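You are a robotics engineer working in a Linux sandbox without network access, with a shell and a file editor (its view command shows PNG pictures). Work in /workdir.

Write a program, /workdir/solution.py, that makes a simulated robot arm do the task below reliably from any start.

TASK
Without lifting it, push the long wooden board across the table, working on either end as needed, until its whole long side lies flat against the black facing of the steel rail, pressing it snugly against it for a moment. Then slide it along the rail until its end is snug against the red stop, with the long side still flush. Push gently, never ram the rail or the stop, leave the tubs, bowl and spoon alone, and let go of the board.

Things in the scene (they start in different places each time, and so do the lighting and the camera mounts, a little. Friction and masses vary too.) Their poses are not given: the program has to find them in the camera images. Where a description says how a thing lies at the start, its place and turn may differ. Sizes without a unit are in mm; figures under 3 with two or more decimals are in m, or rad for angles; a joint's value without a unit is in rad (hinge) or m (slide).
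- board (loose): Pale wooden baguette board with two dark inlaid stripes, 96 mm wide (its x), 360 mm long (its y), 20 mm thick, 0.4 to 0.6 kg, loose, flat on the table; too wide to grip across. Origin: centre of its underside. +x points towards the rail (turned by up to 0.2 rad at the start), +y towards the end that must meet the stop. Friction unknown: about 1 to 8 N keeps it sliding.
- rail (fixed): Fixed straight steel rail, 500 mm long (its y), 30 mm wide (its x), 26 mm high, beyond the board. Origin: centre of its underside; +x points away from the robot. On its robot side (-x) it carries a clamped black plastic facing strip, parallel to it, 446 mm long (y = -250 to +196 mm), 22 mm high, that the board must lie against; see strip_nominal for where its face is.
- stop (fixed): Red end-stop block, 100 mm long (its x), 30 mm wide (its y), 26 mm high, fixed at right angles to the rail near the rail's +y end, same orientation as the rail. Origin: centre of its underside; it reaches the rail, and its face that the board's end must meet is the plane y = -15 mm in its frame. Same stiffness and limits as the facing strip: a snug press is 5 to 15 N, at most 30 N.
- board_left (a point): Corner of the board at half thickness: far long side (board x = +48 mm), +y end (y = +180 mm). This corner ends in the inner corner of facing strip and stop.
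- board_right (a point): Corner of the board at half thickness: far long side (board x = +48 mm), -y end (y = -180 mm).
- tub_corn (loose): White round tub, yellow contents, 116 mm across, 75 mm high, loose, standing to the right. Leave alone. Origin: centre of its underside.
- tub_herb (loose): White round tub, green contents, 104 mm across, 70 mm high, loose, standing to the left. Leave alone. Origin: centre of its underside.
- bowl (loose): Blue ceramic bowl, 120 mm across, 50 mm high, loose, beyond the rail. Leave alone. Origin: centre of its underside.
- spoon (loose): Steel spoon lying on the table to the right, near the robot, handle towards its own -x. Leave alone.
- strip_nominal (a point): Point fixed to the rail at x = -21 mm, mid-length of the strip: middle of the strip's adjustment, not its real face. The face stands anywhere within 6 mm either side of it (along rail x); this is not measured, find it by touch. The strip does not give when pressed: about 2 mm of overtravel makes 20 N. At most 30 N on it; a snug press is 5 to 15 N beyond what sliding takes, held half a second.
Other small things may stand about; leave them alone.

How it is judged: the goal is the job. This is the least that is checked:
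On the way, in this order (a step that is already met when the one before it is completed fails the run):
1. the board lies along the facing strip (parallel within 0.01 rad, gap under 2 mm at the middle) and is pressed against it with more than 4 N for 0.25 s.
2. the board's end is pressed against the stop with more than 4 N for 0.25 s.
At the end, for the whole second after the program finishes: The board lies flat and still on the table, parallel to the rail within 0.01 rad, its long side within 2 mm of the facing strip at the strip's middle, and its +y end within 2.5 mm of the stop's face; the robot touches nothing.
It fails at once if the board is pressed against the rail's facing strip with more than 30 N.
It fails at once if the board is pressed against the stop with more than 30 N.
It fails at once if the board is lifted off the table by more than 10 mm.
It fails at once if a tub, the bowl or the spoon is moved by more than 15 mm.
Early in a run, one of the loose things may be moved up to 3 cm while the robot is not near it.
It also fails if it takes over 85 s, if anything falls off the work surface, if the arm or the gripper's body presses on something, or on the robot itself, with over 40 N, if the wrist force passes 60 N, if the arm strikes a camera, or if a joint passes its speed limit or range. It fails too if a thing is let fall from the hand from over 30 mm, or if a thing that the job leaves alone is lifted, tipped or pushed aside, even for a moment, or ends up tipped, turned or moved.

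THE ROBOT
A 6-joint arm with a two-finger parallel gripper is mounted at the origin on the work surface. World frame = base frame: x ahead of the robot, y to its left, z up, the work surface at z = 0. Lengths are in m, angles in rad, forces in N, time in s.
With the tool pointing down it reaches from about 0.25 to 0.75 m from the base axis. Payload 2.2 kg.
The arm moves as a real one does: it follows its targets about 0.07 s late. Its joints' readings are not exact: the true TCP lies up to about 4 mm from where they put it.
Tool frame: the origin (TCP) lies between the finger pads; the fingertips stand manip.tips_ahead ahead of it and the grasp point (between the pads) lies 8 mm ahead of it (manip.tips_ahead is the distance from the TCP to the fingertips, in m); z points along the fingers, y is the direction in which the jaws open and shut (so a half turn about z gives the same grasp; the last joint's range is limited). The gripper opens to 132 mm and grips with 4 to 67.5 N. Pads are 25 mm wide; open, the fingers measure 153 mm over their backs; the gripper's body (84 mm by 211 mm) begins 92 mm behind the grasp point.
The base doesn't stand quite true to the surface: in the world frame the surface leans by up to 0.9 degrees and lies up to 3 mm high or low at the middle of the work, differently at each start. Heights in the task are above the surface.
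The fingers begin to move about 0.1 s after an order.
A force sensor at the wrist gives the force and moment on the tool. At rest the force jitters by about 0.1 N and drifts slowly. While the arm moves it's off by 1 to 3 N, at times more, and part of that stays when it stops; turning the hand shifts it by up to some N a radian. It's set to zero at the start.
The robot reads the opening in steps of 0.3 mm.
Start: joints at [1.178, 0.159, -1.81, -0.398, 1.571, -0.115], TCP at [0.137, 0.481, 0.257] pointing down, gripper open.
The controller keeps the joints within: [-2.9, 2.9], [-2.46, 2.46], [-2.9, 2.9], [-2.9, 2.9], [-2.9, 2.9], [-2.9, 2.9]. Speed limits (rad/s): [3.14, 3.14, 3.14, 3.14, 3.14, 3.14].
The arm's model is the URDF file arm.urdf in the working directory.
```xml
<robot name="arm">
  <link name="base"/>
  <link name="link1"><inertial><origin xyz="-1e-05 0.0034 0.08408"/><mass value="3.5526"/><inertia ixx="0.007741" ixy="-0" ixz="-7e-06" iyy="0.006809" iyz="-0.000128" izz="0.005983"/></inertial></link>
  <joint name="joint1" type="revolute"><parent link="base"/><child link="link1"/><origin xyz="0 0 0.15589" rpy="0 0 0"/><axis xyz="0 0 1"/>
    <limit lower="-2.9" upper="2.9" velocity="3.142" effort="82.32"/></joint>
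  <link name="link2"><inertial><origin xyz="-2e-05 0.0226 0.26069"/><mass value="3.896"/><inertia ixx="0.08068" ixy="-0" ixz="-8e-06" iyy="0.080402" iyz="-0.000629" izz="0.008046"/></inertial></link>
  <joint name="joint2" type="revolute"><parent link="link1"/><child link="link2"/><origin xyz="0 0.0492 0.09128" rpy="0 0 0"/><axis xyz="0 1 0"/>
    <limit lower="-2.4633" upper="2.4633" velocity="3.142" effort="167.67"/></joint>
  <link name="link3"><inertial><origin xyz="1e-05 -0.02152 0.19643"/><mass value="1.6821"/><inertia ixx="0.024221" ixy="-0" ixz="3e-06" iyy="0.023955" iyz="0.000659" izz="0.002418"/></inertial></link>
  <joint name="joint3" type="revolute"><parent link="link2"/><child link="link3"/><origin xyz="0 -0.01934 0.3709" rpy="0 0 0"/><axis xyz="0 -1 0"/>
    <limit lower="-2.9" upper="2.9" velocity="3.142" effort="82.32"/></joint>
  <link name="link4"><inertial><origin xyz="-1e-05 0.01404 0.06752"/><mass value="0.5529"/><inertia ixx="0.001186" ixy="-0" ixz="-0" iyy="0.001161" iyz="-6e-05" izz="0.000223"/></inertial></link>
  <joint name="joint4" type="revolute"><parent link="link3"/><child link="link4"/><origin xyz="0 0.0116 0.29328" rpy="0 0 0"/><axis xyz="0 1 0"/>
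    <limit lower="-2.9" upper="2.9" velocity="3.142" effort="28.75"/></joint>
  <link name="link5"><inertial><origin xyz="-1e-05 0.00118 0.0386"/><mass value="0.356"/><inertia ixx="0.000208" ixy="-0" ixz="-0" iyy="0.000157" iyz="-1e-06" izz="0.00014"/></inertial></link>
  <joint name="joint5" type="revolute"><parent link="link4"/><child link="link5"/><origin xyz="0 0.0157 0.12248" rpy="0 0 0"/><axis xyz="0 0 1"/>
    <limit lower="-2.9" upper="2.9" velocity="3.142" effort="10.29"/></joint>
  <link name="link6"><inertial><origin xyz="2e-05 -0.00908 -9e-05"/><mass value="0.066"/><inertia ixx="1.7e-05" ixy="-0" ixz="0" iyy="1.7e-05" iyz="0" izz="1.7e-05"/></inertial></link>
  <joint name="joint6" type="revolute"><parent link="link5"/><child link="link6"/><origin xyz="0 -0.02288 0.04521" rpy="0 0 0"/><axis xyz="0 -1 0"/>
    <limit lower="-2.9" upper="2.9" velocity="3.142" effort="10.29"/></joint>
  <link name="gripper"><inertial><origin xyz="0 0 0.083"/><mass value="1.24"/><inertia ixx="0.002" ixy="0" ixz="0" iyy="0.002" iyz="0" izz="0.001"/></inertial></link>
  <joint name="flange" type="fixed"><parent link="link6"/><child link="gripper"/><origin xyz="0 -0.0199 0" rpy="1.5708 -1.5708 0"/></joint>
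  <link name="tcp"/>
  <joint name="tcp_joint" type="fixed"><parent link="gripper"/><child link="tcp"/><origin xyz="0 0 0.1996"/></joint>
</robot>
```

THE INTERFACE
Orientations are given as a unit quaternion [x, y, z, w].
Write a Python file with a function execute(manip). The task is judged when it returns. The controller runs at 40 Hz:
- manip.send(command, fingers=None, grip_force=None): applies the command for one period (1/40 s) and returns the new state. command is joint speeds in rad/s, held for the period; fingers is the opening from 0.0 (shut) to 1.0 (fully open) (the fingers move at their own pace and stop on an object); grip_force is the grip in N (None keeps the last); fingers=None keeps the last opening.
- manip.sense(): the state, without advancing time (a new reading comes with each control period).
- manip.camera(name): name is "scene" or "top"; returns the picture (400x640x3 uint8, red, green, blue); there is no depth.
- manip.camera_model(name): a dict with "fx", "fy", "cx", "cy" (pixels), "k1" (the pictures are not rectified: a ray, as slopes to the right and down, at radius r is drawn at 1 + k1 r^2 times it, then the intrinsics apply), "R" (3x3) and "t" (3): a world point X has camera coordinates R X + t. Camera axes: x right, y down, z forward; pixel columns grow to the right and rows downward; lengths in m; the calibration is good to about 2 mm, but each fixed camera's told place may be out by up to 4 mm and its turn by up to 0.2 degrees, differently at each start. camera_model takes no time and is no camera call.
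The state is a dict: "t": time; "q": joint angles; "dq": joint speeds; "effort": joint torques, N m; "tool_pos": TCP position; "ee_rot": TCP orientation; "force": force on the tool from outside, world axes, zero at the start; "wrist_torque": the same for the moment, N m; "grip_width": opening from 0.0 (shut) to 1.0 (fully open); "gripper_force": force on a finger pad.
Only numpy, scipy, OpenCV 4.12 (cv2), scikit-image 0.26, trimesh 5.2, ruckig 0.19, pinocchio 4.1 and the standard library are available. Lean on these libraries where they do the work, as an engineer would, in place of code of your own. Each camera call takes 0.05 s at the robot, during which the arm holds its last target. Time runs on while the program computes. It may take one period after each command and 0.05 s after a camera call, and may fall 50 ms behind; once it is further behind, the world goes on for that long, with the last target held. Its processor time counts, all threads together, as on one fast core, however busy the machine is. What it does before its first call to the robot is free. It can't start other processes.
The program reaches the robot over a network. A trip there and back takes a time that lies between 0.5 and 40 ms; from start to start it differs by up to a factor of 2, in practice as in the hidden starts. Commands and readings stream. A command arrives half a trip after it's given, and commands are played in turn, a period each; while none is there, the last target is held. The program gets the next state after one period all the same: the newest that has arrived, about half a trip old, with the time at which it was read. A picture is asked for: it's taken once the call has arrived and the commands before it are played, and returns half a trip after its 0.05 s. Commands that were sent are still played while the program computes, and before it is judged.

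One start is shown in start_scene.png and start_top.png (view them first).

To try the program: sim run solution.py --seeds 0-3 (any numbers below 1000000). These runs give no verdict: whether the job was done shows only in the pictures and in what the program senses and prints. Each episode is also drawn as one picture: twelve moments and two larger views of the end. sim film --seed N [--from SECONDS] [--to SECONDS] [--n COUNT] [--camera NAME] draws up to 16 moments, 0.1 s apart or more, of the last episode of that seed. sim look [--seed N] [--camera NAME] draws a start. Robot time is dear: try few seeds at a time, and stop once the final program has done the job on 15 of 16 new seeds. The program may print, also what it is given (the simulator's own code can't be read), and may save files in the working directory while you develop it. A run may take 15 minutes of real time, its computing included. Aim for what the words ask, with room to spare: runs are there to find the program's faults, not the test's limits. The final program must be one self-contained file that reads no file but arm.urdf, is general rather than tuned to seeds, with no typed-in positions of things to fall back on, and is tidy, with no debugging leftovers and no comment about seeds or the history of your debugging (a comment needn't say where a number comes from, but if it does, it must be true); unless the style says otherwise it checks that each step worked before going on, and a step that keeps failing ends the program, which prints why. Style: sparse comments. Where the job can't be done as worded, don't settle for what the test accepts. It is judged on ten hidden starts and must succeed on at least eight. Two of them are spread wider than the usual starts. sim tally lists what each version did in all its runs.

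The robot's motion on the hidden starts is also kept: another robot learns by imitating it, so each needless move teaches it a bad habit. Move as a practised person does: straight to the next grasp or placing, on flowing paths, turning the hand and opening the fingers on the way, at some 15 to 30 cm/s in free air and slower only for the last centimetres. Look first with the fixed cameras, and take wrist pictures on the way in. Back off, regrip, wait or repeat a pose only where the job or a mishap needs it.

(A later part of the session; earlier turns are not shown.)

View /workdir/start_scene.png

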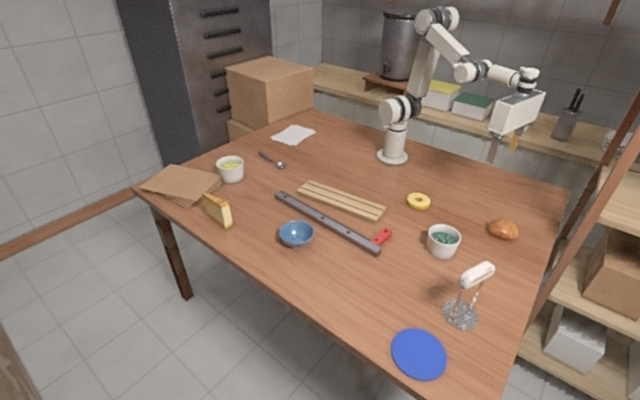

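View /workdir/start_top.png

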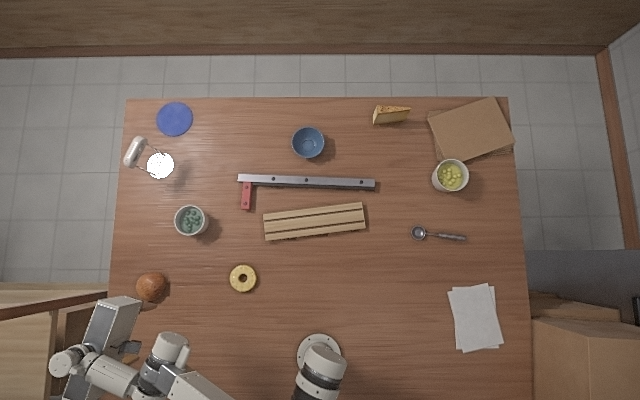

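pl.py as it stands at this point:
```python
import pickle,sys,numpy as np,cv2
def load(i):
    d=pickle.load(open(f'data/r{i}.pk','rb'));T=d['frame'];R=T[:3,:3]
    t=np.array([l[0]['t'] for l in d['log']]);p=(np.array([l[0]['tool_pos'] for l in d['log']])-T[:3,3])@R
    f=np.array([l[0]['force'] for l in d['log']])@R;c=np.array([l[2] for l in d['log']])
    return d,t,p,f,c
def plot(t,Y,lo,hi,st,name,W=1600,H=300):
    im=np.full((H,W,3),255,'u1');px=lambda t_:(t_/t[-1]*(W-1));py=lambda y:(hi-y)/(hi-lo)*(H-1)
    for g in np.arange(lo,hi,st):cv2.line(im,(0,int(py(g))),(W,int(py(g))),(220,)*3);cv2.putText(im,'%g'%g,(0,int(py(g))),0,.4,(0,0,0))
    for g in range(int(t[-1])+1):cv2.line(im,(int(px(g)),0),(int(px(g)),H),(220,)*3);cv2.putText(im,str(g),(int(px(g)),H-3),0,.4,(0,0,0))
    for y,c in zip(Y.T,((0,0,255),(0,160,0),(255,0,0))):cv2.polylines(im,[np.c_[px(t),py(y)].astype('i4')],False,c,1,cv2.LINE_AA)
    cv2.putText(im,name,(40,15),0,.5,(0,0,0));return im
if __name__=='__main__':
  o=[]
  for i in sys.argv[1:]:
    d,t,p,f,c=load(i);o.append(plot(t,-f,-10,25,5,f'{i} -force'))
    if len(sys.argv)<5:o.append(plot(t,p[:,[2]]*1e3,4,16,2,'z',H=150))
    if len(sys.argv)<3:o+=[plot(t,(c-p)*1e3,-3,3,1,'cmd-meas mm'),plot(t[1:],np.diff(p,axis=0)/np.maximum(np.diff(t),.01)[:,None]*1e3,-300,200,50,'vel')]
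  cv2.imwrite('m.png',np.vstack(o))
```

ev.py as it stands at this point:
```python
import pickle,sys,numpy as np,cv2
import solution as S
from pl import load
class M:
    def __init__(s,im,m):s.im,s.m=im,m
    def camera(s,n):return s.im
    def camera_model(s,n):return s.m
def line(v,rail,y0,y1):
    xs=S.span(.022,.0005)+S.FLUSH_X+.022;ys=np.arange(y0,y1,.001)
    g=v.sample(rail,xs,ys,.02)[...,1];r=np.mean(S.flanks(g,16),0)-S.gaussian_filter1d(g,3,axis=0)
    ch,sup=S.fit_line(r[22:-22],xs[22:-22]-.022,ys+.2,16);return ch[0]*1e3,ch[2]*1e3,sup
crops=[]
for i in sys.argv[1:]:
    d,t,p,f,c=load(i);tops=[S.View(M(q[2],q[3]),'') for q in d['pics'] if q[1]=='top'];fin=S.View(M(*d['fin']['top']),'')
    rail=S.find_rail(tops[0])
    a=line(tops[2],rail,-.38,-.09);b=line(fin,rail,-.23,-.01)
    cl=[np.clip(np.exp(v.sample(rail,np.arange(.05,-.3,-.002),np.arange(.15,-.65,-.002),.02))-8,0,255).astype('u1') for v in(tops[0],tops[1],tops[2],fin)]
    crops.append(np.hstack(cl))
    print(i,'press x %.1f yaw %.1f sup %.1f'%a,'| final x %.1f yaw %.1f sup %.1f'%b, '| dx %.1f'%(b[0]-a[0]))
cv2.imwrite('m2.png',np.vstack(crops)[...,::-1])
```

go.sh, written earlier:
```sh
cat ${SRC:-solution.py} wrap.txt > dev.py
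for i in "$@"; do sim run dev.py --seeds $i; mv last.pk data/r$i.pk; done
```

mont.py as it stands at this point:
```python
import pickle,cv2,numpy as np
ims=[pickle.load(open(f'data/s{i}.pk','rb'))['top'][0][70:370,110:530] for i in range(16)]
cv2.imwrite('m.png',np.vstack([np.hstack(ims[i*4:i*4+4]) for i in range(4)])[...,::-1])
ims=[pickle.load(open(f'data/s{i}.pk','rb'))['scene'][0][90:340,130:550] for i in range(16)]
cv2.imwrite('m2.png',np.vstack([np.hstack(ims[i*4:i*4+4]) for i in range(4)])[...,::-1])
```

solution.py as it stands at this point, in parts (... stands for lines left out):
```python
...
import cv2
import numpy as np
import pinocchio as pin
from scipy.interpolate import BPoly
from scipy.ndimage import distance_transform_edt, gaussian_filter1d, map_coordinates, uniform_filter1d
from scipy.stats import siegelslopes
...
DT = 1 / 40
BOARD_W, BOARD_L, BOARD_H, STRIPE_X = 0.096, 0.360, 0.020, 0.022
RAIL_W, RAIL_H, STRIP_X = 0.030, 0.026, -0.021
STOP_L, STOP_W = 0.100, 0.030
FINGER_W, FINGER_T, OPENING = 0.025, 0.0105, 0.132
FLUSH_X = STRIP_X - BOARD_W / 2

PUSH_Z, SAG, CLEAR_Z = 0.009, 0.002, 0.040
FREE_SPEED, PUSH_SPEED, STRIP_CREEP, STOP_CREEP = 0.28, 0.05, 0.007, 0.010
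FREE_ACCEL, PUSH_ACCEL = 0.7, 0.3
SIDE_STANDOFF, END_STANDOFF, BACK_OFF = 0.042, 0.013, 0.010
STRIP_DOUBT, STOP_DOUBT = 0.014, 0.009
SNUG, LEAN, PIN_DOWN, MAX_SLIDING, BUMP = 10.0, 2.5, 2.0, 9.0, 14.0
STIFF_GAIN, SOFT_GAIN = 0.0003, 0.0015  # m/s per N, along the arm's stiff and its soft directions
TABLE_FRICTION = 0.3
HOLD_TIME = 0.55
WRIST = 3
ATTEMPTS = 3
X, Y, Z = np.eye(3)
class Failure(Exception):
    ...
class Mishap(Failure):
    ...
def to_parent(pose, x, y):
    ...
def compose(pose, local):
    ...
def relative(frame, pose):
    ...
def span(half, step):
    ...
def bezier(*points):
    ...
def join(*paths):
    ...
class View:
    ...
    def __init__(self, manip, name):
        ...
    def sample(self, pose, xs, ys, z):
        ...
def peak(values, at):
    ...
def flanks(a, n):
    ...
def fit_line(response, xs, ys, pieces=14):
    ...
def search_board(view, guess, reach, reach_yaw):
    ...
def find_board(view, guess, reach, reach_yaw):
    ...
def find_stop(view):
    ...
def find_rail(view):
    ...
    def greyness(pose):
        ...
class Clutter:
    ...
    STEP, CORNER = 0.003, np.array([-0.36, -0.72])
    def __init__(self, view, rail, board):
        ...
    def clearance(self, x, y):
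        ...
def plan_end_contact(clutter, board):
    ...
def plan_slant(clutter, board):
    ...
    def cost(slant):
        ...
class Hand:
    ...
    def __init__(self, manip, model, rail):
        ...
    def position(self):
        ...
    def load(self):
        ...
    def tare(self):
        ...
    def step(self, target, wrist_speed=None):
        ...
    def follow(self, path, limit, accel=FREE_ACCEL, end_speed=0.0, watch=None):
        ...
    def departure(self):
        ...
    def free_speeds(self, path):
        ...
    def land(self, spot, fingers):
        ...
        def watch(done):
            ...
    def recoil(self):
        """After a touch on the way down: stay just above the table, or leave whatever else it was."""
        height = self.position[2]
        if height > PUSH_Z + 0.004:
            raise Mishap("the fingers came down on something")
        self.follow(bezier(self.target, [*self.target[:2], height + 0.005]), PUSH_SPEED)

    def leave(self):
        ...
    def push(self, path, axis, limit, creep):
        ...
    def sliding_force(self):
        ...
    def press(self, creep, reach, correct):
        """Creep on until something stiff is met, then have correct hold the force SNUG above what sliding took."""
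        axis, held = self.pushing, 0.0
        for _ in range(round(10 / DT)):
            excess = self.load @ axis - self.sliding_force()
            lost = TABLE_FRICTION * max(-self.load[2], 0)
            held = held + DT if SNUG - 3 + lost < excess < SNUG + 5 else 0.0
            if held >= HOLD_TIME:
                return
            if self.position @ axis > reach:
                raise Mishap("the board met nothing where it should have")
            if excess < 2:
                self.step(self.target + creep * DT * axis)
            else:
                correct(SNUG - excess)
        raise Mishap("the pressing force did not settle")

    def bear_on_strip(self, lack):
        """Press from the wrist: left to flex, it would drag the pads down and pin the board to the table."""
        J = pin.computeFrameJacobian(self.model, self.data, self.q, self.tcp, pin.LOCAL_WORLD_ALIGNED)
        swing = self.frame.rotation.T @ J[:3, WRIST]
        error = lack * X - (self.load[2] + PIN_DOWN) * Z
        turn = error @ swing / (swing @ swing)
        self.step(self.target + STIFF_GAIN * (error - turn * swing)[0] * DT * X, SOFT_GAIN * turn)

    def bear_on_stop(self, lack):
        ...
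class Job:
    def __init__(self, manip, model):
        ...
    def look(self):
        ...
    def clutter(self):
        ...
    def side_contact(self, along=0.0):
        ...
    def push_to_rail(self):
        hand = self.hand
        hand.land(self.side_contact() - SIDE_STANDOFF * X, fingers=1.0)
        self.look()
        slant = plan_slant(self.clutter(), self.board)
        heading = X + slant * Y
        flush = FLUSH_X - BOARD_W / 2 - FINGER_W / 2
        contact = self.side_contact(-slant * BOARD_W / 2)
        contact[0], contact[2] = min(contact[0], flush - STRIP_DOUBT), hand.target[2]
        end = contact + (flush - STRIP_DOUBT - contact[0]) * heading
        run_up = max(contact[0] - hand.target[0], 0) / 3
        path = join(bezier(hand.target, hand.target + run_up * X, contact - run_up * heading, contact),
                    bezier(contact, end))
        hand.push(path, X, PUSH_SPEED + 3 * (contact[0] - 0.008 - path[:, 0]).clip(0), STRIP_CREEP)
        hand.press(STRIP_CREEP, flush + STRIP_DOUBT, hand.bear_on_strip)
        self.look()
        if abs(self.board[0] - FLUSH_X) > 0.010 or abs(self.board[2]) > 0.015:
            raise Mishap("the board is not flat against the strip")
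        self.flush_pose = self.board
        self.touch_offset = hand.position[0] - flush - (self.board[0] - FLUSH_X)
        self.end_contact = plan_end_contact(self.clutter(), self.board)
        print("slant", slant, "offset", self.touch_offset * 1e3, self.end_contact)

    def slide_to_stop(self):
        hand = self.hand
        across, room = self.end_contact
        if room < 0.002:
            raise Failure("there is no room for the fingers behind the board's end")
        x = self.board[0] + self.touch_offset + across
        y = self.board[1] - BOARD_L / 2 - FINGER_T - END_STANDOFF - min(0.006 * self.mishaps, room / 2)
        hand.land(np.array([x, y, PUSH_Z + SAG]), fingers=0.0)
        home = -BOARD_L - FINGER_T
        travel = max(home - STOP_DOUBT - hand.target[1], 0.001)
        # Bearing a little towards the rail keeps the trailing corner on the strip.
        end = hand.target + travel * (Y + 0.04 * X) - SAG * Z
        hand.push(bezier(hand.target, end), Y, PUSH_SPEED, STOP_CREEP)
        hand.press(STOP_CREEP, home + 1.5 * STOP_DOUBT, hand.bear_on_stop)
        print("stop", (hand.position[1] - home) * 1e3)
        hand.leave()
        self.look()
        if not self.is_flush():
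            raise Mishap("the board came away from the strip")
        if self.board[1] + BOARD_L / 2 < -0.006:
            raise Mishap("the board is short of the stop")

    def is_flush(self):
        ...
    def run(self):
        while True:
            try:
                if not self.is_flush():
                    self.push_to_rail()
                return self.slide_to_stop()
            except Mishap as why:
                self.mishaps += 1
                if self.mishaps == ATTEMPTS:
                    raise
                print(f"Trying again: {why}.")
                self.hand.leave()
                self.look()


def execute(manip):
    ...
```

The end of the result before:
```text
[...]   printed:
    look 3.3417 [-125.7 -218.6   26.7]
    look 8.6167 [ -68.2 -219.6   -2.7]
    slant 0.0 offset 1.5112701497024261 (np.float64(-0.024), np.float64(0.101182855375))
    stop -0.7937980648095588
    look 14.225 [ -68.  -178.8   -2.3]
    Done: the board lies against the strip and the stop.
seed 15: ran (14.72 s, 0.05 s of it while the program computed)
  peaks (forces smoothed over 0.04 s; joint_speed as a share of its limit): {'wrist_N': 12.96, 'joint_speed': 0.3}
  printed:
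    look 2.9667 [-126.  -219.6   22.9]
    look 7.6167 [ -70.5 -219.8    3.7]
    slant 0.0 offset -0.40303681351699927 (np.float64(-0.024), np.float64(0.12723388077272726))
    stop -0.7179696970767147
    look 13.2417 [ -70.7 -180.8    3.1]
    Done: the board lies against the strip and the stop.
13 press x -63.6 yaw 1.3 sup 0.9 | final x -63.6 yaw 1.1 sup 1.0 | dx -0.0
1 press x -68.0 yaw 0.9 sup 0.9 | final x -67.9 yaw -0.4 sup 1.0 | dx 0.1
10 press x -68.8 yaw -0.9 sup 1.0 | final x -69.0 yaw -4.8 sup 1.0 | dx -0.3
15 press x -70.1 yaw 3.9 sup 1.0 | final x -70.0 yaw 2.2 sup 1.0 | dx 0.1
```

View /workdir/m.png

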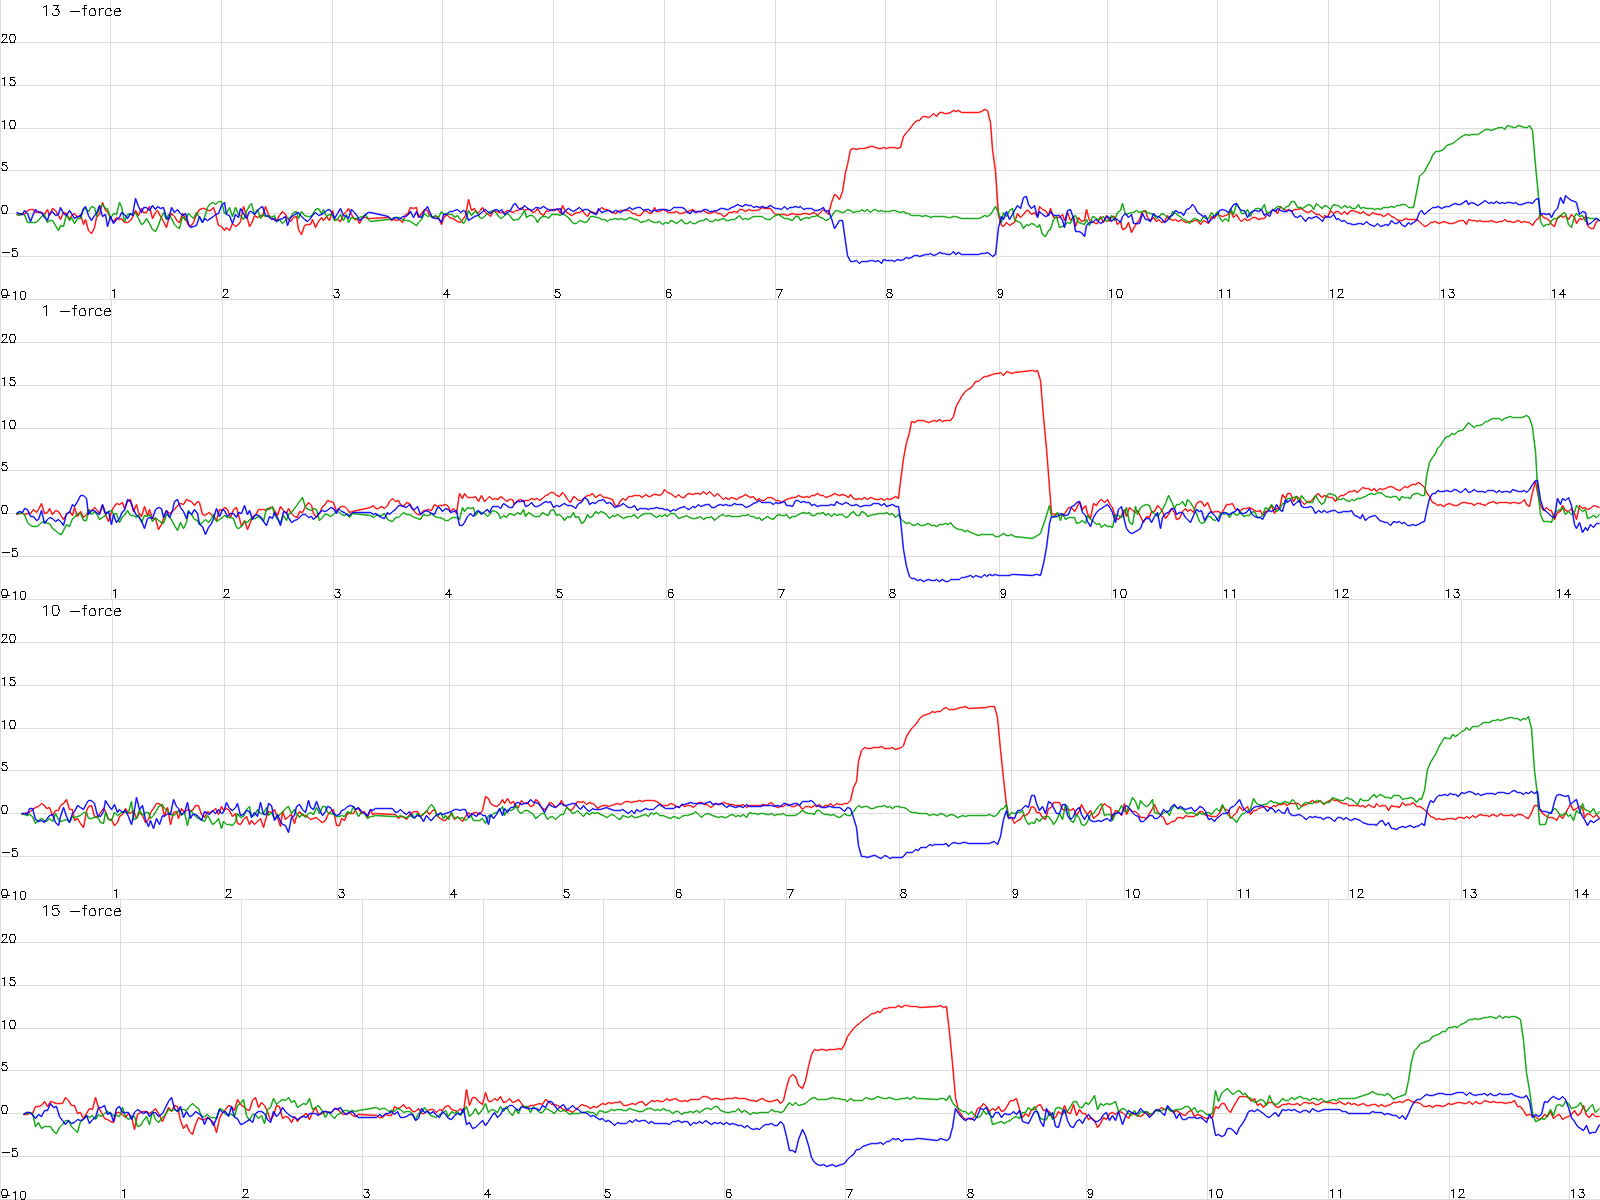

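```bash
cd /workdir; python3 - <<'E'
s=open('solution.py').read()
def rep(a,b):
    global s
    assert s.count(a)==1,a
    s=s.replace(a,b)
rep("""            lost = TABLE_FRICTION * max(-self.load[2], 0)
            held = held + DT if SNUG - 3 + lost < excess < SNUG + 5 else 0.0
""","""            lack = SNUG + TABLE_FRICTION * max(-self.load[2], 0) - excess
            held = held + DT if abs(lack) < 3 else 0.0
""")
rep("correct(SNUG - excess)","correct(lack)")
rep("""        error = lack * X - (self.load[2] + PIN_DOWN) * Z
        turn = error @ swing / (swing @ swing)
        self.step(self.target + STIFF_GAIN * (error - turn * swing)[0] * DT * X, SOFT_GAIN * turn)
""","""        keep_down = STIFF_GAIN * max(self.load[2] + PIN_DOWN, 0)
        self.step(self.target + keep_down * DT * X, SOFT_GAIN * lack * swing[0] / (swing @ swing))
""")
open('solution.py','w').write(s)
v={}
v['a']=s.replace("hand.land(self.side_contact() - SIDE_STANDOFF * X,","hand.land(self.side_contact() - SIDE_STANDOFF * X + (0.022,-0.022,0),").replace("slant = plan_slant(self.clutter(), self.board)","self.clutter(); slant = 0.7")
v['b']=s.replace("PUSH_Z, SAG, CLEAR_Z = 0.009","PUSH_Z, SAG, CLEAR_Z = -0.004").replace("height > PUSH_Z + 0.004","print('touch',height) or height > 0.013")
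v['c']=s.replace("        if not self.is_flush():\n            raise","        if self.mishaps==0: self.flush_pose=None\n        if not self.is_flush():\n            raise")
for k in v:
    assert v[k]!=s; open(f'f{k}.py','w').write(v[k])
E
(SRC=fa.py bash go.sh 6; SRC=fb.py bash go.sh 3; SRC=fc.py bash go.sh 5) | grep -v -e drawn -e '^1 run'; python3 pl.py 6 3 5; python3 ev.py 6 3 5
```

View /workdir/m.png

```text
seed 6: ran (15.14 s)
  peaks (forces smoothed over 0.04 s; joint_speed as a share of its limit): {'wrist_N': 15.15, 'joint_speed': 0.27}
  printed:
    look 3.2 [-151.9 -258.3 -179.6]
    look 8.1833 [ -74.2 -208.8   -1. ]
    slant 0.7 offset -2.5528255672830484 (np.float64(-0.024), np.float64(0.14471809131418678))
    stop -0.7942222531488463
    look 13.6333 [ -74.1 -181.2   -2.2]
    Done: the board lies against the strip and the stop.
seed 3: ran (17.37 s)
  peaks (forces smoothed over 0.04 s; joint_speed as a share of its limit): {'wrist_N': 16.3, 'joint_speed': 0.24}
  printed:
    look 3.1667 [-151.6 -241.4  -25.9]
    look 9.2917 [ -65.8 -240.9   -2.4]
    slant 0.0 offset 1.116102409688069 (np.float64(-0.024), np.float64(0.15180944129923035))
    stop 1.419234301842598
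    look 15.8917 [ -65.8 -182.3   -1.5]
    Done: the board lies against the strip and the stop.
seed 5: ran (28.4 s, 0.05 s of it while the program computed)
  peaks (forces smoothed over 0.04 s; joint_speed as a share of its limit): {'wrist_N': 13.35, 'joint_speed': 0.25}
  printed:
    look 3.1667 [-124.  -225.6  -22.4]
    look 9.15 [ -62.4 -225.2   -0.3]
    slant 0.0 offset -1.1333312645992188 (np.float64(-0.024), np.float64(0.13235822921083293))
    stop 1.2175746663826148
    look 15.1833 [ -62.5 -179.4   -0.2]
    Trying again: the board came away from the strip.
    look 15.1833 [ -62.5 -179.    -0.6]
    look 16.9333 [ -62.4 -180.1   -0.3]
    look 21.6167 [-6.24e+01 -1.80e+02  1.00e-01]
    slant 0.0 offset -1.2948977520918226 (np.float64(-0.024), np.float64(0.15612025024820697))
    stop 1.1721681018933006
    look 26.85 [ -62.5 -178.8   -0.3]
    Done: the board lies against the strip and the stop.
6 press x -75.0 yaw -3.5 sup 1.0 | final x -75.1 yaw -4.1 sup 1.0 | dx -0.1
3 press x -63.9 yaw -4.5 sup 0.9 | final x -64.0 yaw -6.9 sup 1.0 | dx -0.1
5 press x -62.8 yaw -0.8 sup 0.9 | final x -63.2 yaw -2.4 sup 1.0 | dx -0.4
```

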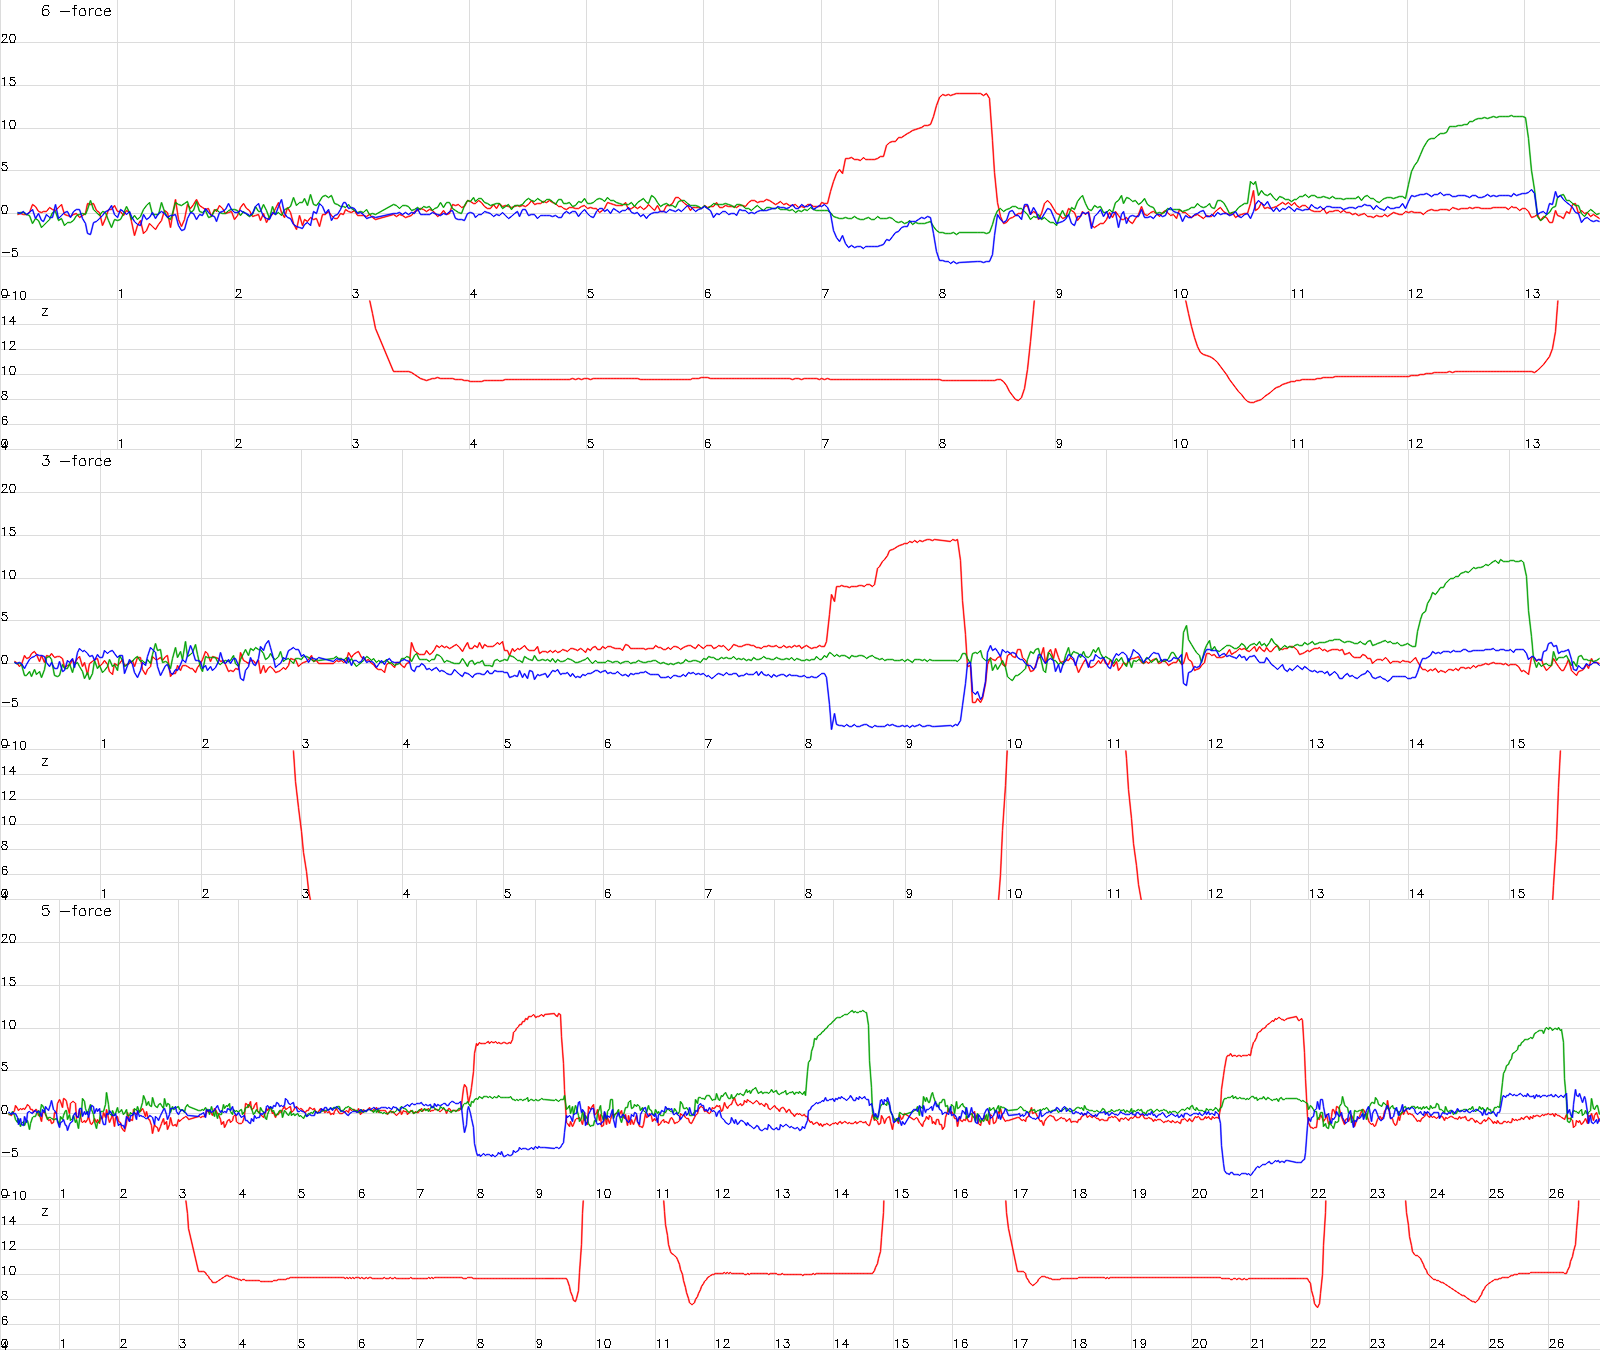

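```bash
cd /workdir; cat solution.py > probe.py; cat >> probe.py <<'E'

def execute(manip):
    j=Job(manip,pin.buildModelFromUrdf("arm.urdf"));h=j.hand;out=[]
    for spot,f in ((j.side_contact()-0.03*X,1.0),(np.array([j.board[0]+.02,j.board[1]-.215,.011]),0.0)):
        h.land(spot,f)
        while h.load[2]>-3 and h.target[2]>-.02: h.step(h.target-.012*DT*Z)
        out.append(round(h.position[2]*1e3,1)); out.append(np.round(h.state['tool_pos'][:2],2))
    print('table',out,'stereo',np.round(relative(j.rail,j.scene_rail)*1e3,1))
E
for i in 1 4 11 13 7 8; do sim run probe.py --seeds $i | grep table; done
```

```text
    table [np.float64(-0.4), array([ 0.43, -0.06]), np.float64(-2.6), array([ 0.56, -0.26])] stereo [ 9.5 -1.4  0.5]
    table [np.float64(2.3), array([ 0.46, -0.05]), np.float64(1.2), array([ 0.55, -0.27])] stereo [-8.  -7.9 -1.6]
    table [np.float64(-4.2), array([ 0.37, -0.1 ]), np.float64(-3.6), array([ 0.46, -0.33])] stereo [ 9.1 -4.9 -4.6]
    table [np.float64(-1.2), array([ 0.46, -0.09]), np.float64(-3.8), array([ 0.57, -0.32])] stereo [-7.8 -5.4  0.4]
    table [np.float64(-0.6), array([ 0.46, -0.06]), np.float64(-3.9), array([ 0.56, -0.29])] stereo [-6.9  2.1 11. ]
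    table [np.float64(-0.9), array([0.39, 0.04]), np.float64(-2.1), array([ 0.53, -0.17])] stereo [ 6.4 -0.9 -2.5]
```

```bash
cd /workdir; python3 - <<'E'
import re
s=open('solution.py').read()
def rep(a,b):
    global s
    assert s.count(a)==1,a
    s=s.replace(a,b)
rep("CLEAR_Z = 0.009,","CLEAR_Z = 0.007,")
s=re.sub(r'        print\("(look|slant|stop)".*\n','',s)
rep("""            if held >= HOLD_TIME:
                return
""","""            if held >= HOLD_TIME:
                return excess
""")
rep("        hand.press(STRIP_CREEP","        force = hand.press(STRIP_CREEP")
rep("        hand.press(STOP_CREEP","        force = hand.press(STOP_CREEP")
rep("""        self.end_contact = plan_end_contact(self.clutter(), self.board)
""","""        self.end_contact = plan_end_contact(self.clutter(), self.board)
        print(f"Pressed on the strip with {force:.1f} N beyond sliding, {1e3 * self.board[2]:+.1f} mrad off parallel.")
""")
rep("""        if not self.is_flush():
            raise Mishap("the board came away from the strip")
        if self.board[1] + BOARD_L / 2 < -0.006:
            raise Mishap("the board is short of the stop")
""","""        if not self.is_flush():
            raise Mishap("the board came away from the strip")
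        if self.board[1] + BOARD_L / 2 < -0.006:
            raise Mishap("the board is short of the stop")
        x, _, yaw = 1e3 * relative(self.flush_pose, self.board)
        print(f"Pressed on the stop with {force:.1f} N beyond sliding, {x:+.1f} mm and {yaw:+.1f} mrad from flush.")
""")
open('solution.py','w').write(s)
open('fb.py','w').write(s.replace("CLEAR_Z = 0.007","CLEAR_Z = -0.002").replace("height > PUSH_Z + 0.004","print('touch',height) or height > 0.011"))
E
SRC=fb.py bash go.sh 4; python3 pl.py 4
cat > stress.py <<'E'
import pickle,numpy as np,cv2,solution as S
rng=np.random.default_rng(0)
class M:
    def __init__(s,d,f):s.d,s.f=d,f
    def camera(s,n):return s.f(s.d[n][0])
    def camera_model(s,n):return s.d[n][1]
def tf(im):
    g=rng.uniform(.45,1.5)*rng.uniform(.85,1.15,3)
    sh=cv2.resize(rng.uniform(.65,1.2,(8,12)).astype('f4'),(640,400),interpolation=cv2.INTER_CUBIC)[...,None]
    return np.clip(im*g*sh+rng.normal(0,3,im.shape),0,255).astype('u1')
def run(m):
    t,sc=S.View(m,'top'),S.View(m,'scene');r=S.find_rail(t);b=S.find_board(t,S.compose(r,(-.15,-.24,0)),.12,.4)
    b2=S.find_board(sc,b,.12,.3);rb=S.relative(r,b);return np.r_[r,b,b2]*1e3,S.plan_slant(S.Clutter(t,r,rb),rb)
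E=[]
for i in range(16):
    d=pickle.load(open(f'data/s{i}.pk','rb'));a,s0=run(M(d,lambda x:x));sl=[]
    for k in range(10):
        try:b,s=run(M(d,tf));E.append(abs(b-a));sl.append(round(float(s),1))
        except S.Failure as e:print(i,e)
    print(i,round(s0,1),set(sl))
print(np.round(np.max(E,0),1),np.round(np.percentile(E,95,0),1))
E
python3 stress.py; sed -n '1,35p;205,520p' solution.py
```

View /workdir/m.png

```text
seed 4: ran (24.74 s, 0.05 s of it while the program computed)
  peaks (forces smoothed over 0.04 s; joint_speed as a share of its limit): {'wrist_N': 52.82, 'joint_speed': 0.3}
  printed:
    Trying again: the board is not flat against the strip.
    touch 0.0021892449661547395
    Pressed on the strip with 12.2 N beyond sliding, -4.1 mrad off parallel.
    Trying again: the board is short of the stop.
    Pressed on the stop with 12.4 N beyond sliding, +0.1 mm and +1.2 mrad from flush.
    Done: the board lies against the strip and the stop.
seed 4 drawn, picture: /workdir/pics/film_43_4.png
1 run
0 0.0 {0.0}
1 0.0 {0.0}
2 0.0 {0.0}
3 0.0 {0.0}
4 0.0 {0.0}
5 0.0 {0.0}
6 0.0 {0.0}
7 0.0 {0.0}
8 0.0 {0.0}
9 0.0 {0.0}
10 0.0 {0.0}
11 0.0 {0.0, 0.7}
12 0.2 {0.2}
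13 0.0 {0.0}
14 0.0 {0.0}
15 0.0 {0.0}
[ 3.8  1.  15.1  0.1  0.8  0.4  1.1  4.7  1.8] [1.9 0.6 7.1 0.  0.3 0.2 0.2 1.8 1.2]
"""Push the board flush against the rail, then slide it along to the stop.

Planar poses are (x, y, yaw). Planning is done in the rail frame, whose origin lies on the rail's
centre line, level with the stop's face. Hand positions are those of the fingertips.
"""
import cv2
import numpy as np
import pinocchio as pin
from scipy.interpolate import BPoly
from scipy.ndimage import distance_transform_edt, gaussian_filter1d, map_coordinates, uniform_filter1d
from scipy.stats import siegelslopes

cv2.setNumThreads(1)

DT = 1 / 40
BOARD_W, BOARD_L, BOARD_H, STRIPE_X = 0.096, 0.360, 0.020, 0.022
RAIL_W, RAIL_H, STRIP_X = 0.030, 0.026, -0.021
STOP_L, STOP_W = 0.100, 0.030
FINGER_W, FINGER_T, OPENING = 0.025, 0.0105, 0.132
FLUSH_X = STRIP_X - BOARD_W / 2

PUSH_Z, SAG, CLEAR_Z = 0.007, 0.002, 0.040
FREE_SPEED, PUSH_SPEED, STRIP_CREEP, STOP_CREEP = 0.28, 0.05, 0.007, 0.010
FREE_ACCEL, PUSH_ACCEL = 0.7, 0.3
SIDE_STANDOFF, END_STANDOFF, BACK_OFF = 0.042, 0.013, 0.010
STRIP_DOUBT, STOP_DOUBT = 0.014, 0.009
SNUG, LEAN, PIN_DOWN, MAX_SLIDING, BUMP = 10.0, 2.5, 2.0, 9.0, 14.0
STIFF_GAIN, SOFT_GAIN = 0.0003, 0.0015  # m/s per N, along the arm's stiff and its soft directions
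TABLE_FRICTION = 0.3
HOLD_TIME = 0.55
WRIST = 3
ATTEMPTS = 3
X, Y, Z = np.eye(3)


        odd = cv2.morphologyEx(np.uint8(odd), cv2.MORPH_OPEN, np.ones((3, 3), np.uint8))
        odd[0, 0] = 1
        self.distance = distance_transform_edt(odd == 0) * self.STEP

    def clearance(self, x, y):
        x, y = np.broadcast_arrays(x, y)
        index = [(x - self.CORNER[0]) / self.STEP, (y - self.CORNER[1]) / self.STEP]
        return map_coordinates(self.distance, index, order=1, mode="nearest").min()


# ---------------------------------------------------------------- planning

def plan_end_contact(clutter, board):
    """Where across the board's end to push, and the room the fingers have there.

    Pushing on the robot's side of the centre line keeps the leading corner on the strip.
    """
    xs = span(FINGER_W / 2, FINGER_W / 4)[:, None] + board[0]
    ys = board[1] - BOARD_L / 2 - np.linspace(0.005, END_STANDOFF + 2 * FINGER_T, 6)
    options = [(x, clutter.clearance(xs + x, ys)) for x in np.linspace(-0.024, -0.044, 5)]
    return max(options, key=lambda option: min(option[1], 0.015))


def plan_slant(clutter, board):
    """Sideways travel per unit of push that keeps the board off the stop and the clutter."""
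    side_x, side_y = to_parent(board, -BOARD_W / 2, 0)
    travel = max(FLUSH_X - BOARD_W / 2 - side_x, 0)
    gone = np.linspace(0.15, 1, 8)[:, None] * travel
    yaw = np.sign(board[2]) * (abs(board[2]) - gone / 0.14).clip(0)
    across = span(BOARD_W / 2, 0.008) + BOARD_W / 2

    def cost(slant):
        sideways = slant * np.minimum(gone, max(travel - STRIP_DOUBT, 0))
        poses = (side_x + gone, side_y + sideways, yaw)
        stop_gap = -to_parent(poses, across, BOARD_L / 2)[1].max()
        end_gap = clutter.clearance(*to_parent(poses, across, -BOARD_L / 2))
        _, room = plan_end_contact(clutter, (FLUSH_X, side_y + sideways[-1, 0], 0))
        lack = np.clip([0.018 - stop_gap, 0.018 - end_gap, 0.015 - room], 0, None)
        return lack @ (2, 2, 1) + 0.002 * abs(slant)

    return min(span(0.7, 0.1), key=cost)


# ---------------------------------------------------------------- motion

class Hand:
    """Moves the downward-pointing hand, its jaws in line with the rail, in the rail frame."""

    def __init__(self, manip, model, rail):
        self.manip, self.model, self.data = manip, model, model.createData()
        self.tcp = model.getFrameId("tcp")
        self.frame = pin.SE3(pin.rpy.rpyToMatrix(0, 0, rail[2]), np.array([rail[0], rail[1], manip.tips_ahead]))
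        self.state = manip.sense()
        self.q = np.array(self.state["q"])
        pin.framesForwardKinematics(model, self.data, self.q)
        start = self.frame.actInv(self.data.oMf[self.tcp])
        self.target, self.rotation = start.translation.copy(), start.rotation.copy()
        self.fingers = 1.0
        self.pushing = None
        self.wrist_offset = 0.0
        self.rest = np.zeros(3)
        self.places, self.loads = [], []

    @property
    def position(self):
        return self.frame.actInv(np.array(self.state["tool_pos"]))

    @property
    def load(self):
        """The force that the hand exerts."""
        return -self.frame.rotation.T @ self.state["force"] - self.rest

    def tare(self):
        self.rest = self.rest + np.median(self.loads[-10:-2], axis=0)
        self.places, self.loads = [], []

    def step(self, target, wrist_speed=None):
        """Go to target in one period. Any extra turn of the wrist fades once wrist_speed is no longer given."""
        if wrist_speed is None:
            wrist_speed = -5 * self.wrist_offset
        goal, q = self.frame * pin.SE3(self.rotation, np.array(target)), self.q.copy()
        for _ in range(3):
            pin.framesForwardKinematics(self.model, self.data, q)
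            error = pin.log6(self.data.oMf[self.tcp].actInv(goal)).vector
            J = pin.computeFrameJacobian(self.model, self.data, q, self.tcp)
            q += np.linalg.solve(J.T @ J + 1e-6 * np.eye(6), J.T @ error)
        speeds = (q - self.q) / DT
        if abs(speeds).max() > 2.5 or (abs(q) > self.model.upperPositionLimit - 0.02).any():
            raise Failure("the path leaves the arm's reach")
        speeds[WRIST] += wrist_speed
        self.wrist_offset += wrist_speed * DT
        self.state = self.manip.send(speeds, fingers=self.fingers)
        self.q, self.target = q, np.array(target)
        self.places.append(self.position)
        self.loads.append(self.load)

    def follow(self, path, limit, accel=FREE_ACCEL, end_speed=0.0, watch=None):
        """Run along a dense path at up to limit (one speed, or one per point). False if watch stopped it."""
        lengths = np.linalg.norm(np.diff(path, axis=0), axis=1) + 1e-9
        s = np.r_[0, np.cumsum(lengths)]
        bend = np.linalg.norm(np.gradient(np.gradient(path, s, axis=0), s, axis=0), axis=1)
        v2 = np.minimum(np.square(limit), accel / (bend + 1e-6))
        v2[0], v2[-1] = 0, end_speed ** 2
        ramp = 2 * accel * s
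        v2 = np.minimum.accumulate(v2 - ramp) + ramp
        v = np.sqrt((np.minimum.accumulate((v2 + ramp)[::-1])[::-1] - ramp).clip(1e-8))
        times = np.r_[0, np.cumsum(2 * lengths / (v[1:] + v[:-1]))]
        for t in np.linspace(0, times[-1], int(times[-1] / DT) + 2)[1:]:
            self.step([np.interp(t, times, column) for column in path.T])
            if watch and watch(t / times[-1]):
                return False
        return True

    def departure(self):
        """Control points that draw the fingers away from the board, and then up."""
        away = self.target - (0 if self.pushing is None else BACK_OFF * self.pushing)
        lift = max(CLEAR_Z - self.target[2], 0) * Z
        if self.pushing is None:
            lead, points = self.target[None], [away, away + 2 * lift]
        else:
            further = away - 1.5 * BACK_OFF * self.pushing
            lead, points = bezier(self.target, away), [away, further, further + 2 * lift]
        self.pushing = None
        return lead, points

    def free_speeds(self, path):
        gone = np.linalg.norm(path - path[0], axis=1) + (path[0, 2] > CLEAR_Z)
        return np.minimum(FREE_SPEED, 0.03 + 8 * (gone - 0.004).clip(0))

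    def land(self, spot, fingers):
        """Fly to spot and come straight down on it, turning the hand and setting the fingers on the way."""
        lead, points = self.departure()
        above = np.array([*spot[:2], CLEAR_Z])
        rise = max(0.04, 0.45 * self.target[2]) * Z
        path = join(lead, bezier(*points, above + rise, above), bezier(above, spot))
        limit = np.minimum(self.free_speeds(path), 0.03 + 4 * np.linalg.norm(path - spot, axis=1))
        first, turn = self.rotation, pin.log3(self.rotation.T @ np.diag([1.0, -1.0, -1.0]))

        def watch(done):
            share = min(done / 0.75, 1)
            self.rotation = first @ pin.exp3(turn * share * share * (3 - 2 * share))
            if self.target[2] > PUSH_Z + 0.007:
                self.fingers = fingers
            descending = done > 0.5 and self.target[2] < CLEAR_Z
            return descending and np.median(self.loads[-12:-4], axis=0)[2] - self.load[2] > 5

        landed = self.follow(path, limit, watch=watch)
        self.tare()
        if not landed:
            self.recoil()

    def recoil(self):
        """After a touch on the way down: stay just above the table, or leave whatever else it was."""
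        height = self.position[2]
        if height > PUSH_Z + 0.004:
            raise Mishap("the fingers came down on something")
        self.follow(bezier(self.target, [*self.target[:2], height + 0.005]), PUSH_SPEED)

    def leave(self):
        lead, points = self.departure()
        path = join(lead, bezier(*points))
        if len(path) > 1:
            self.follow(path, self.free_speeds(path))

    def push(self, path, axis, limit, creep):
        """Shove the board along a path, slowing to creep towards its end."""
        self.pushing = axis
        limit = np.minimum(limit, creep + 5 * ((path[-1] - path) @ axis).clip(0))
        self.follow(path, limit, PUSH_ACCEL, creep, watch=lambda _: np.linalg.norm(self.load) > BUMP)

    def sliding_force(self):
        """What the push took a few millimetres back, before anything stiff now ahead was met."""
        behind = (self.position - np.array(self.places)) @ self.pushing
        earlier = (behind > 0.003) & (behind < 0.008)
        return np.clip(np.median(np.array(self.loads)[earlier] @ self.pushing), 0, MAX_SLIDING) if earlier.any() else 0

    def press(self, creep, reach, correct):
        """Creep on until something stiff is met, then have correct hold the force SNUG above what sliding took."""
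        axis, held = self.pushing, 0.0
        for _ in range(round(10 / DT)):
            excess = self.load @ axis - self.sliding_force()
            lack = SNUG + TABLE_FRICTION * max(-self.load[2], 0) - excess
            held = held + DT if abs(lack) < 3 else 0.0
            if held >= HOLD_TIME:
                return excess
            if self.position @ axis > reach:
                raise Mishap("the board met nothing where it should have")
            if excess < 2:
                self.step(self.target + creep * DT * axis)
            else:
                correct(lack)
        raise Mishap("the pressing force did not settle")

    def bear_on_strip(self, lack):
        """Press from the wrist: left to flex, it would drag the pads down and pin the board to the table."""
        J = pin.computeFrameJacobian(self.model, self.data, self.q, self.tcp, pin.LOCAL_WORLD_ALIGNED)
        swing = self.frame.rotation.T @ J[:3, WRIST]
        keep_down = STIFF_GAIN * max(self.load[2] + PIN_DOWN, 0)
        self.step(self.target + keep_down * DT * X, SOFT_GAIN * lack * swing[0] / (swing @ swing))

    def bear_on_stop(self, lack):
        self.step(self.target + (SOFT_GAIN * lack * Y + STIFF_GAIN * (LEAN - self.load[0]) * X) * DT)


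# ---------------------------------------------------------------- the job

class Job:
    def __init__(self, manip, model):
        self.manip = manip
        top, scene = View(manip, "top"), View(manip, "scene")
        self.rail = find_rail(top)
        board = find_board(top, compose(self.rail, (-0.15, -0.24, 0)), 0.12, 0.4)
        self.board = relative(self.rail, board)
        # The arm stays behind the board as the scene camera sees it, so that one tracks it from here on.
        self.scene_rail = compose(find_board(scene, board, 0.045, 0.1), relative(board, self.rail))
        self.hand = Hand(manip, model, self.rail)
        self.flush_pose = self.end_contact = None
        self.touch_offset = 0.0
        self.mishaps = 0

    def look(self):
        seen = find_board(View(self.manip, "scene"), compose(self.scene_rail, self.board), 0.12, 0.3)
        self.board = relative(self.scene_rail, seen)

    def clutter(self):
        return Clutter(View(self.manip, "top"), self.rail, self.board)

    def side_contact(self, along=0.0):
        """Hand position at which the first of the open fingers meets the board's long side."""
        x, y = to_parent(self.board, -BOARD_W / 2, along)
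        return np.array([x - FINGER_W / 2 - abs(np.tan(self.board[2])) * (OPENING / 2 + FINGER_T), y, PUSH_Z])

    def push_to_rail(self):
        hand = self.hand
        hand.land(self.side_contact() - SIDE_STANDOFF * X, fingers=1.0)
        self.look()
        slant = plan_slant(self.clutter(), self.board)
        heading = X + slant * Y
        flush = FLUSH_X - BOARD_W / 2 - FINGER_W / 2
        contact = self.side_contact(-slant * BOARD_W / 2)
        contact[0], contact[2] = min(contact[0], flush - STRIP_DOUBT), hand.target[2]
        end = contact + (flush - STRIP_DOUBT - contact[0]) * heading
        run_up = max(contact[0] - hand.target[0], 0) / 3
        path = join(bezier(hand.target, hand.target + run_up * X, contact - run_up * heading, contact),
                    bezier(contact, end))
        hand.push(path, X, PUSH_SPEED + 3 * (contact[0] - 0.008 - path[:, 0]).clip(0), STRIP_CREEP)
        force = hand.press(STRIP_CREEP, flush + STRIP_DOUBT, hand.bear_on_strip)
        self.look()
        if abs(self.board[0] - FLUSH_X) > 0.010 or abs(self.board[2]) > 0.015:
            raise Mishap("the board is not flat against the strip")
        self.flush_pose = self.board
        self.touch_offset = hand.position[0] - flush - (self.board[0] - FLUSH_X)
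        self.end_contact = plan_end_contact(self.clutter(), self.board)
        print(f"Pressed on the strip with {force:.1f} N beyond sliding, {1e3 * self.board[2]:+.1f} mrad off parallel.")

    def slide_to_stop(self):
        hand = self.hand
        across, room = self.end_contact
        if room < 0.002:
            raise Failure("there is no room for the fingers behind the board's end")
        x = self.board[0] + self.touch_offset + across
        y = self.board[1] - BOARD_L / 2 - FINGER_T - END_STANDOFF - min(0.006 * self.mishaps, room / 2)
        hand.land(np.array([x, y, PUSH_Z + SAG]), fingers=0.0)
        home = -BOARD_L - FINGER_T
        travel = max(home - STOP_DOUBT - hand.target[1], 0.001)
        # Bearing a little towards the rail keeps the trailing corner on the strip.
        end = hand.target + travel * (Y + 0.04 * X) - SAG * Z
        hand.push(bezier(hand.target, end), Y, PUSH_SPEED, STOP_CREEP)
        force = hand.press(STOP_CREEP, home + 1.5 * STOP_DOUBT, hand.bear_on_stop)
        hand.leave()
        self.look()
        if not self.is_flush():
            raise Mishap("the board came away from the strip")
        if self.board[1] + BOARD_L / 2 < -0.006:
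            raise Mishap("the board is short of the stop")
        x, _, yaw = 1e3 * relative(self.flush_pose, self.board)
        print(f"Pressed on the stop with {force:.1f} N beyond sliding, {x:+.1f} mm and {yaw:+.1f} mrad from flush.")

    def is_flush(self):
        if self.flush_pose is None:
            return False
        x, _, yaw = relative(self.flush_pose, self.board)
        return x > -0.0015 and abs(yaw) < 0.008

    def run(self):
        while True:
            try:
                if not self.is_flush():
                    self.push_to_rail()
                return self.slide_to_stop()
            except Mishap as why:
                self.mishaps += 1
                if self.mishaps == ATTEMPTS:
                    raise
                print(f"Trying again: {why}.")
                self.hand.leave()
                self.look()


def execute(manip):
    job = None
    try:
        job = Job(manip, pin.buildModelFromUrdf("arm.urdf"))
        job.run()
        print("Done: the board lies against the strip and the stop.")
    except Failure as why:
        print(f"Stopped: {why}.")
        if job:
            job.hand.leave()
```

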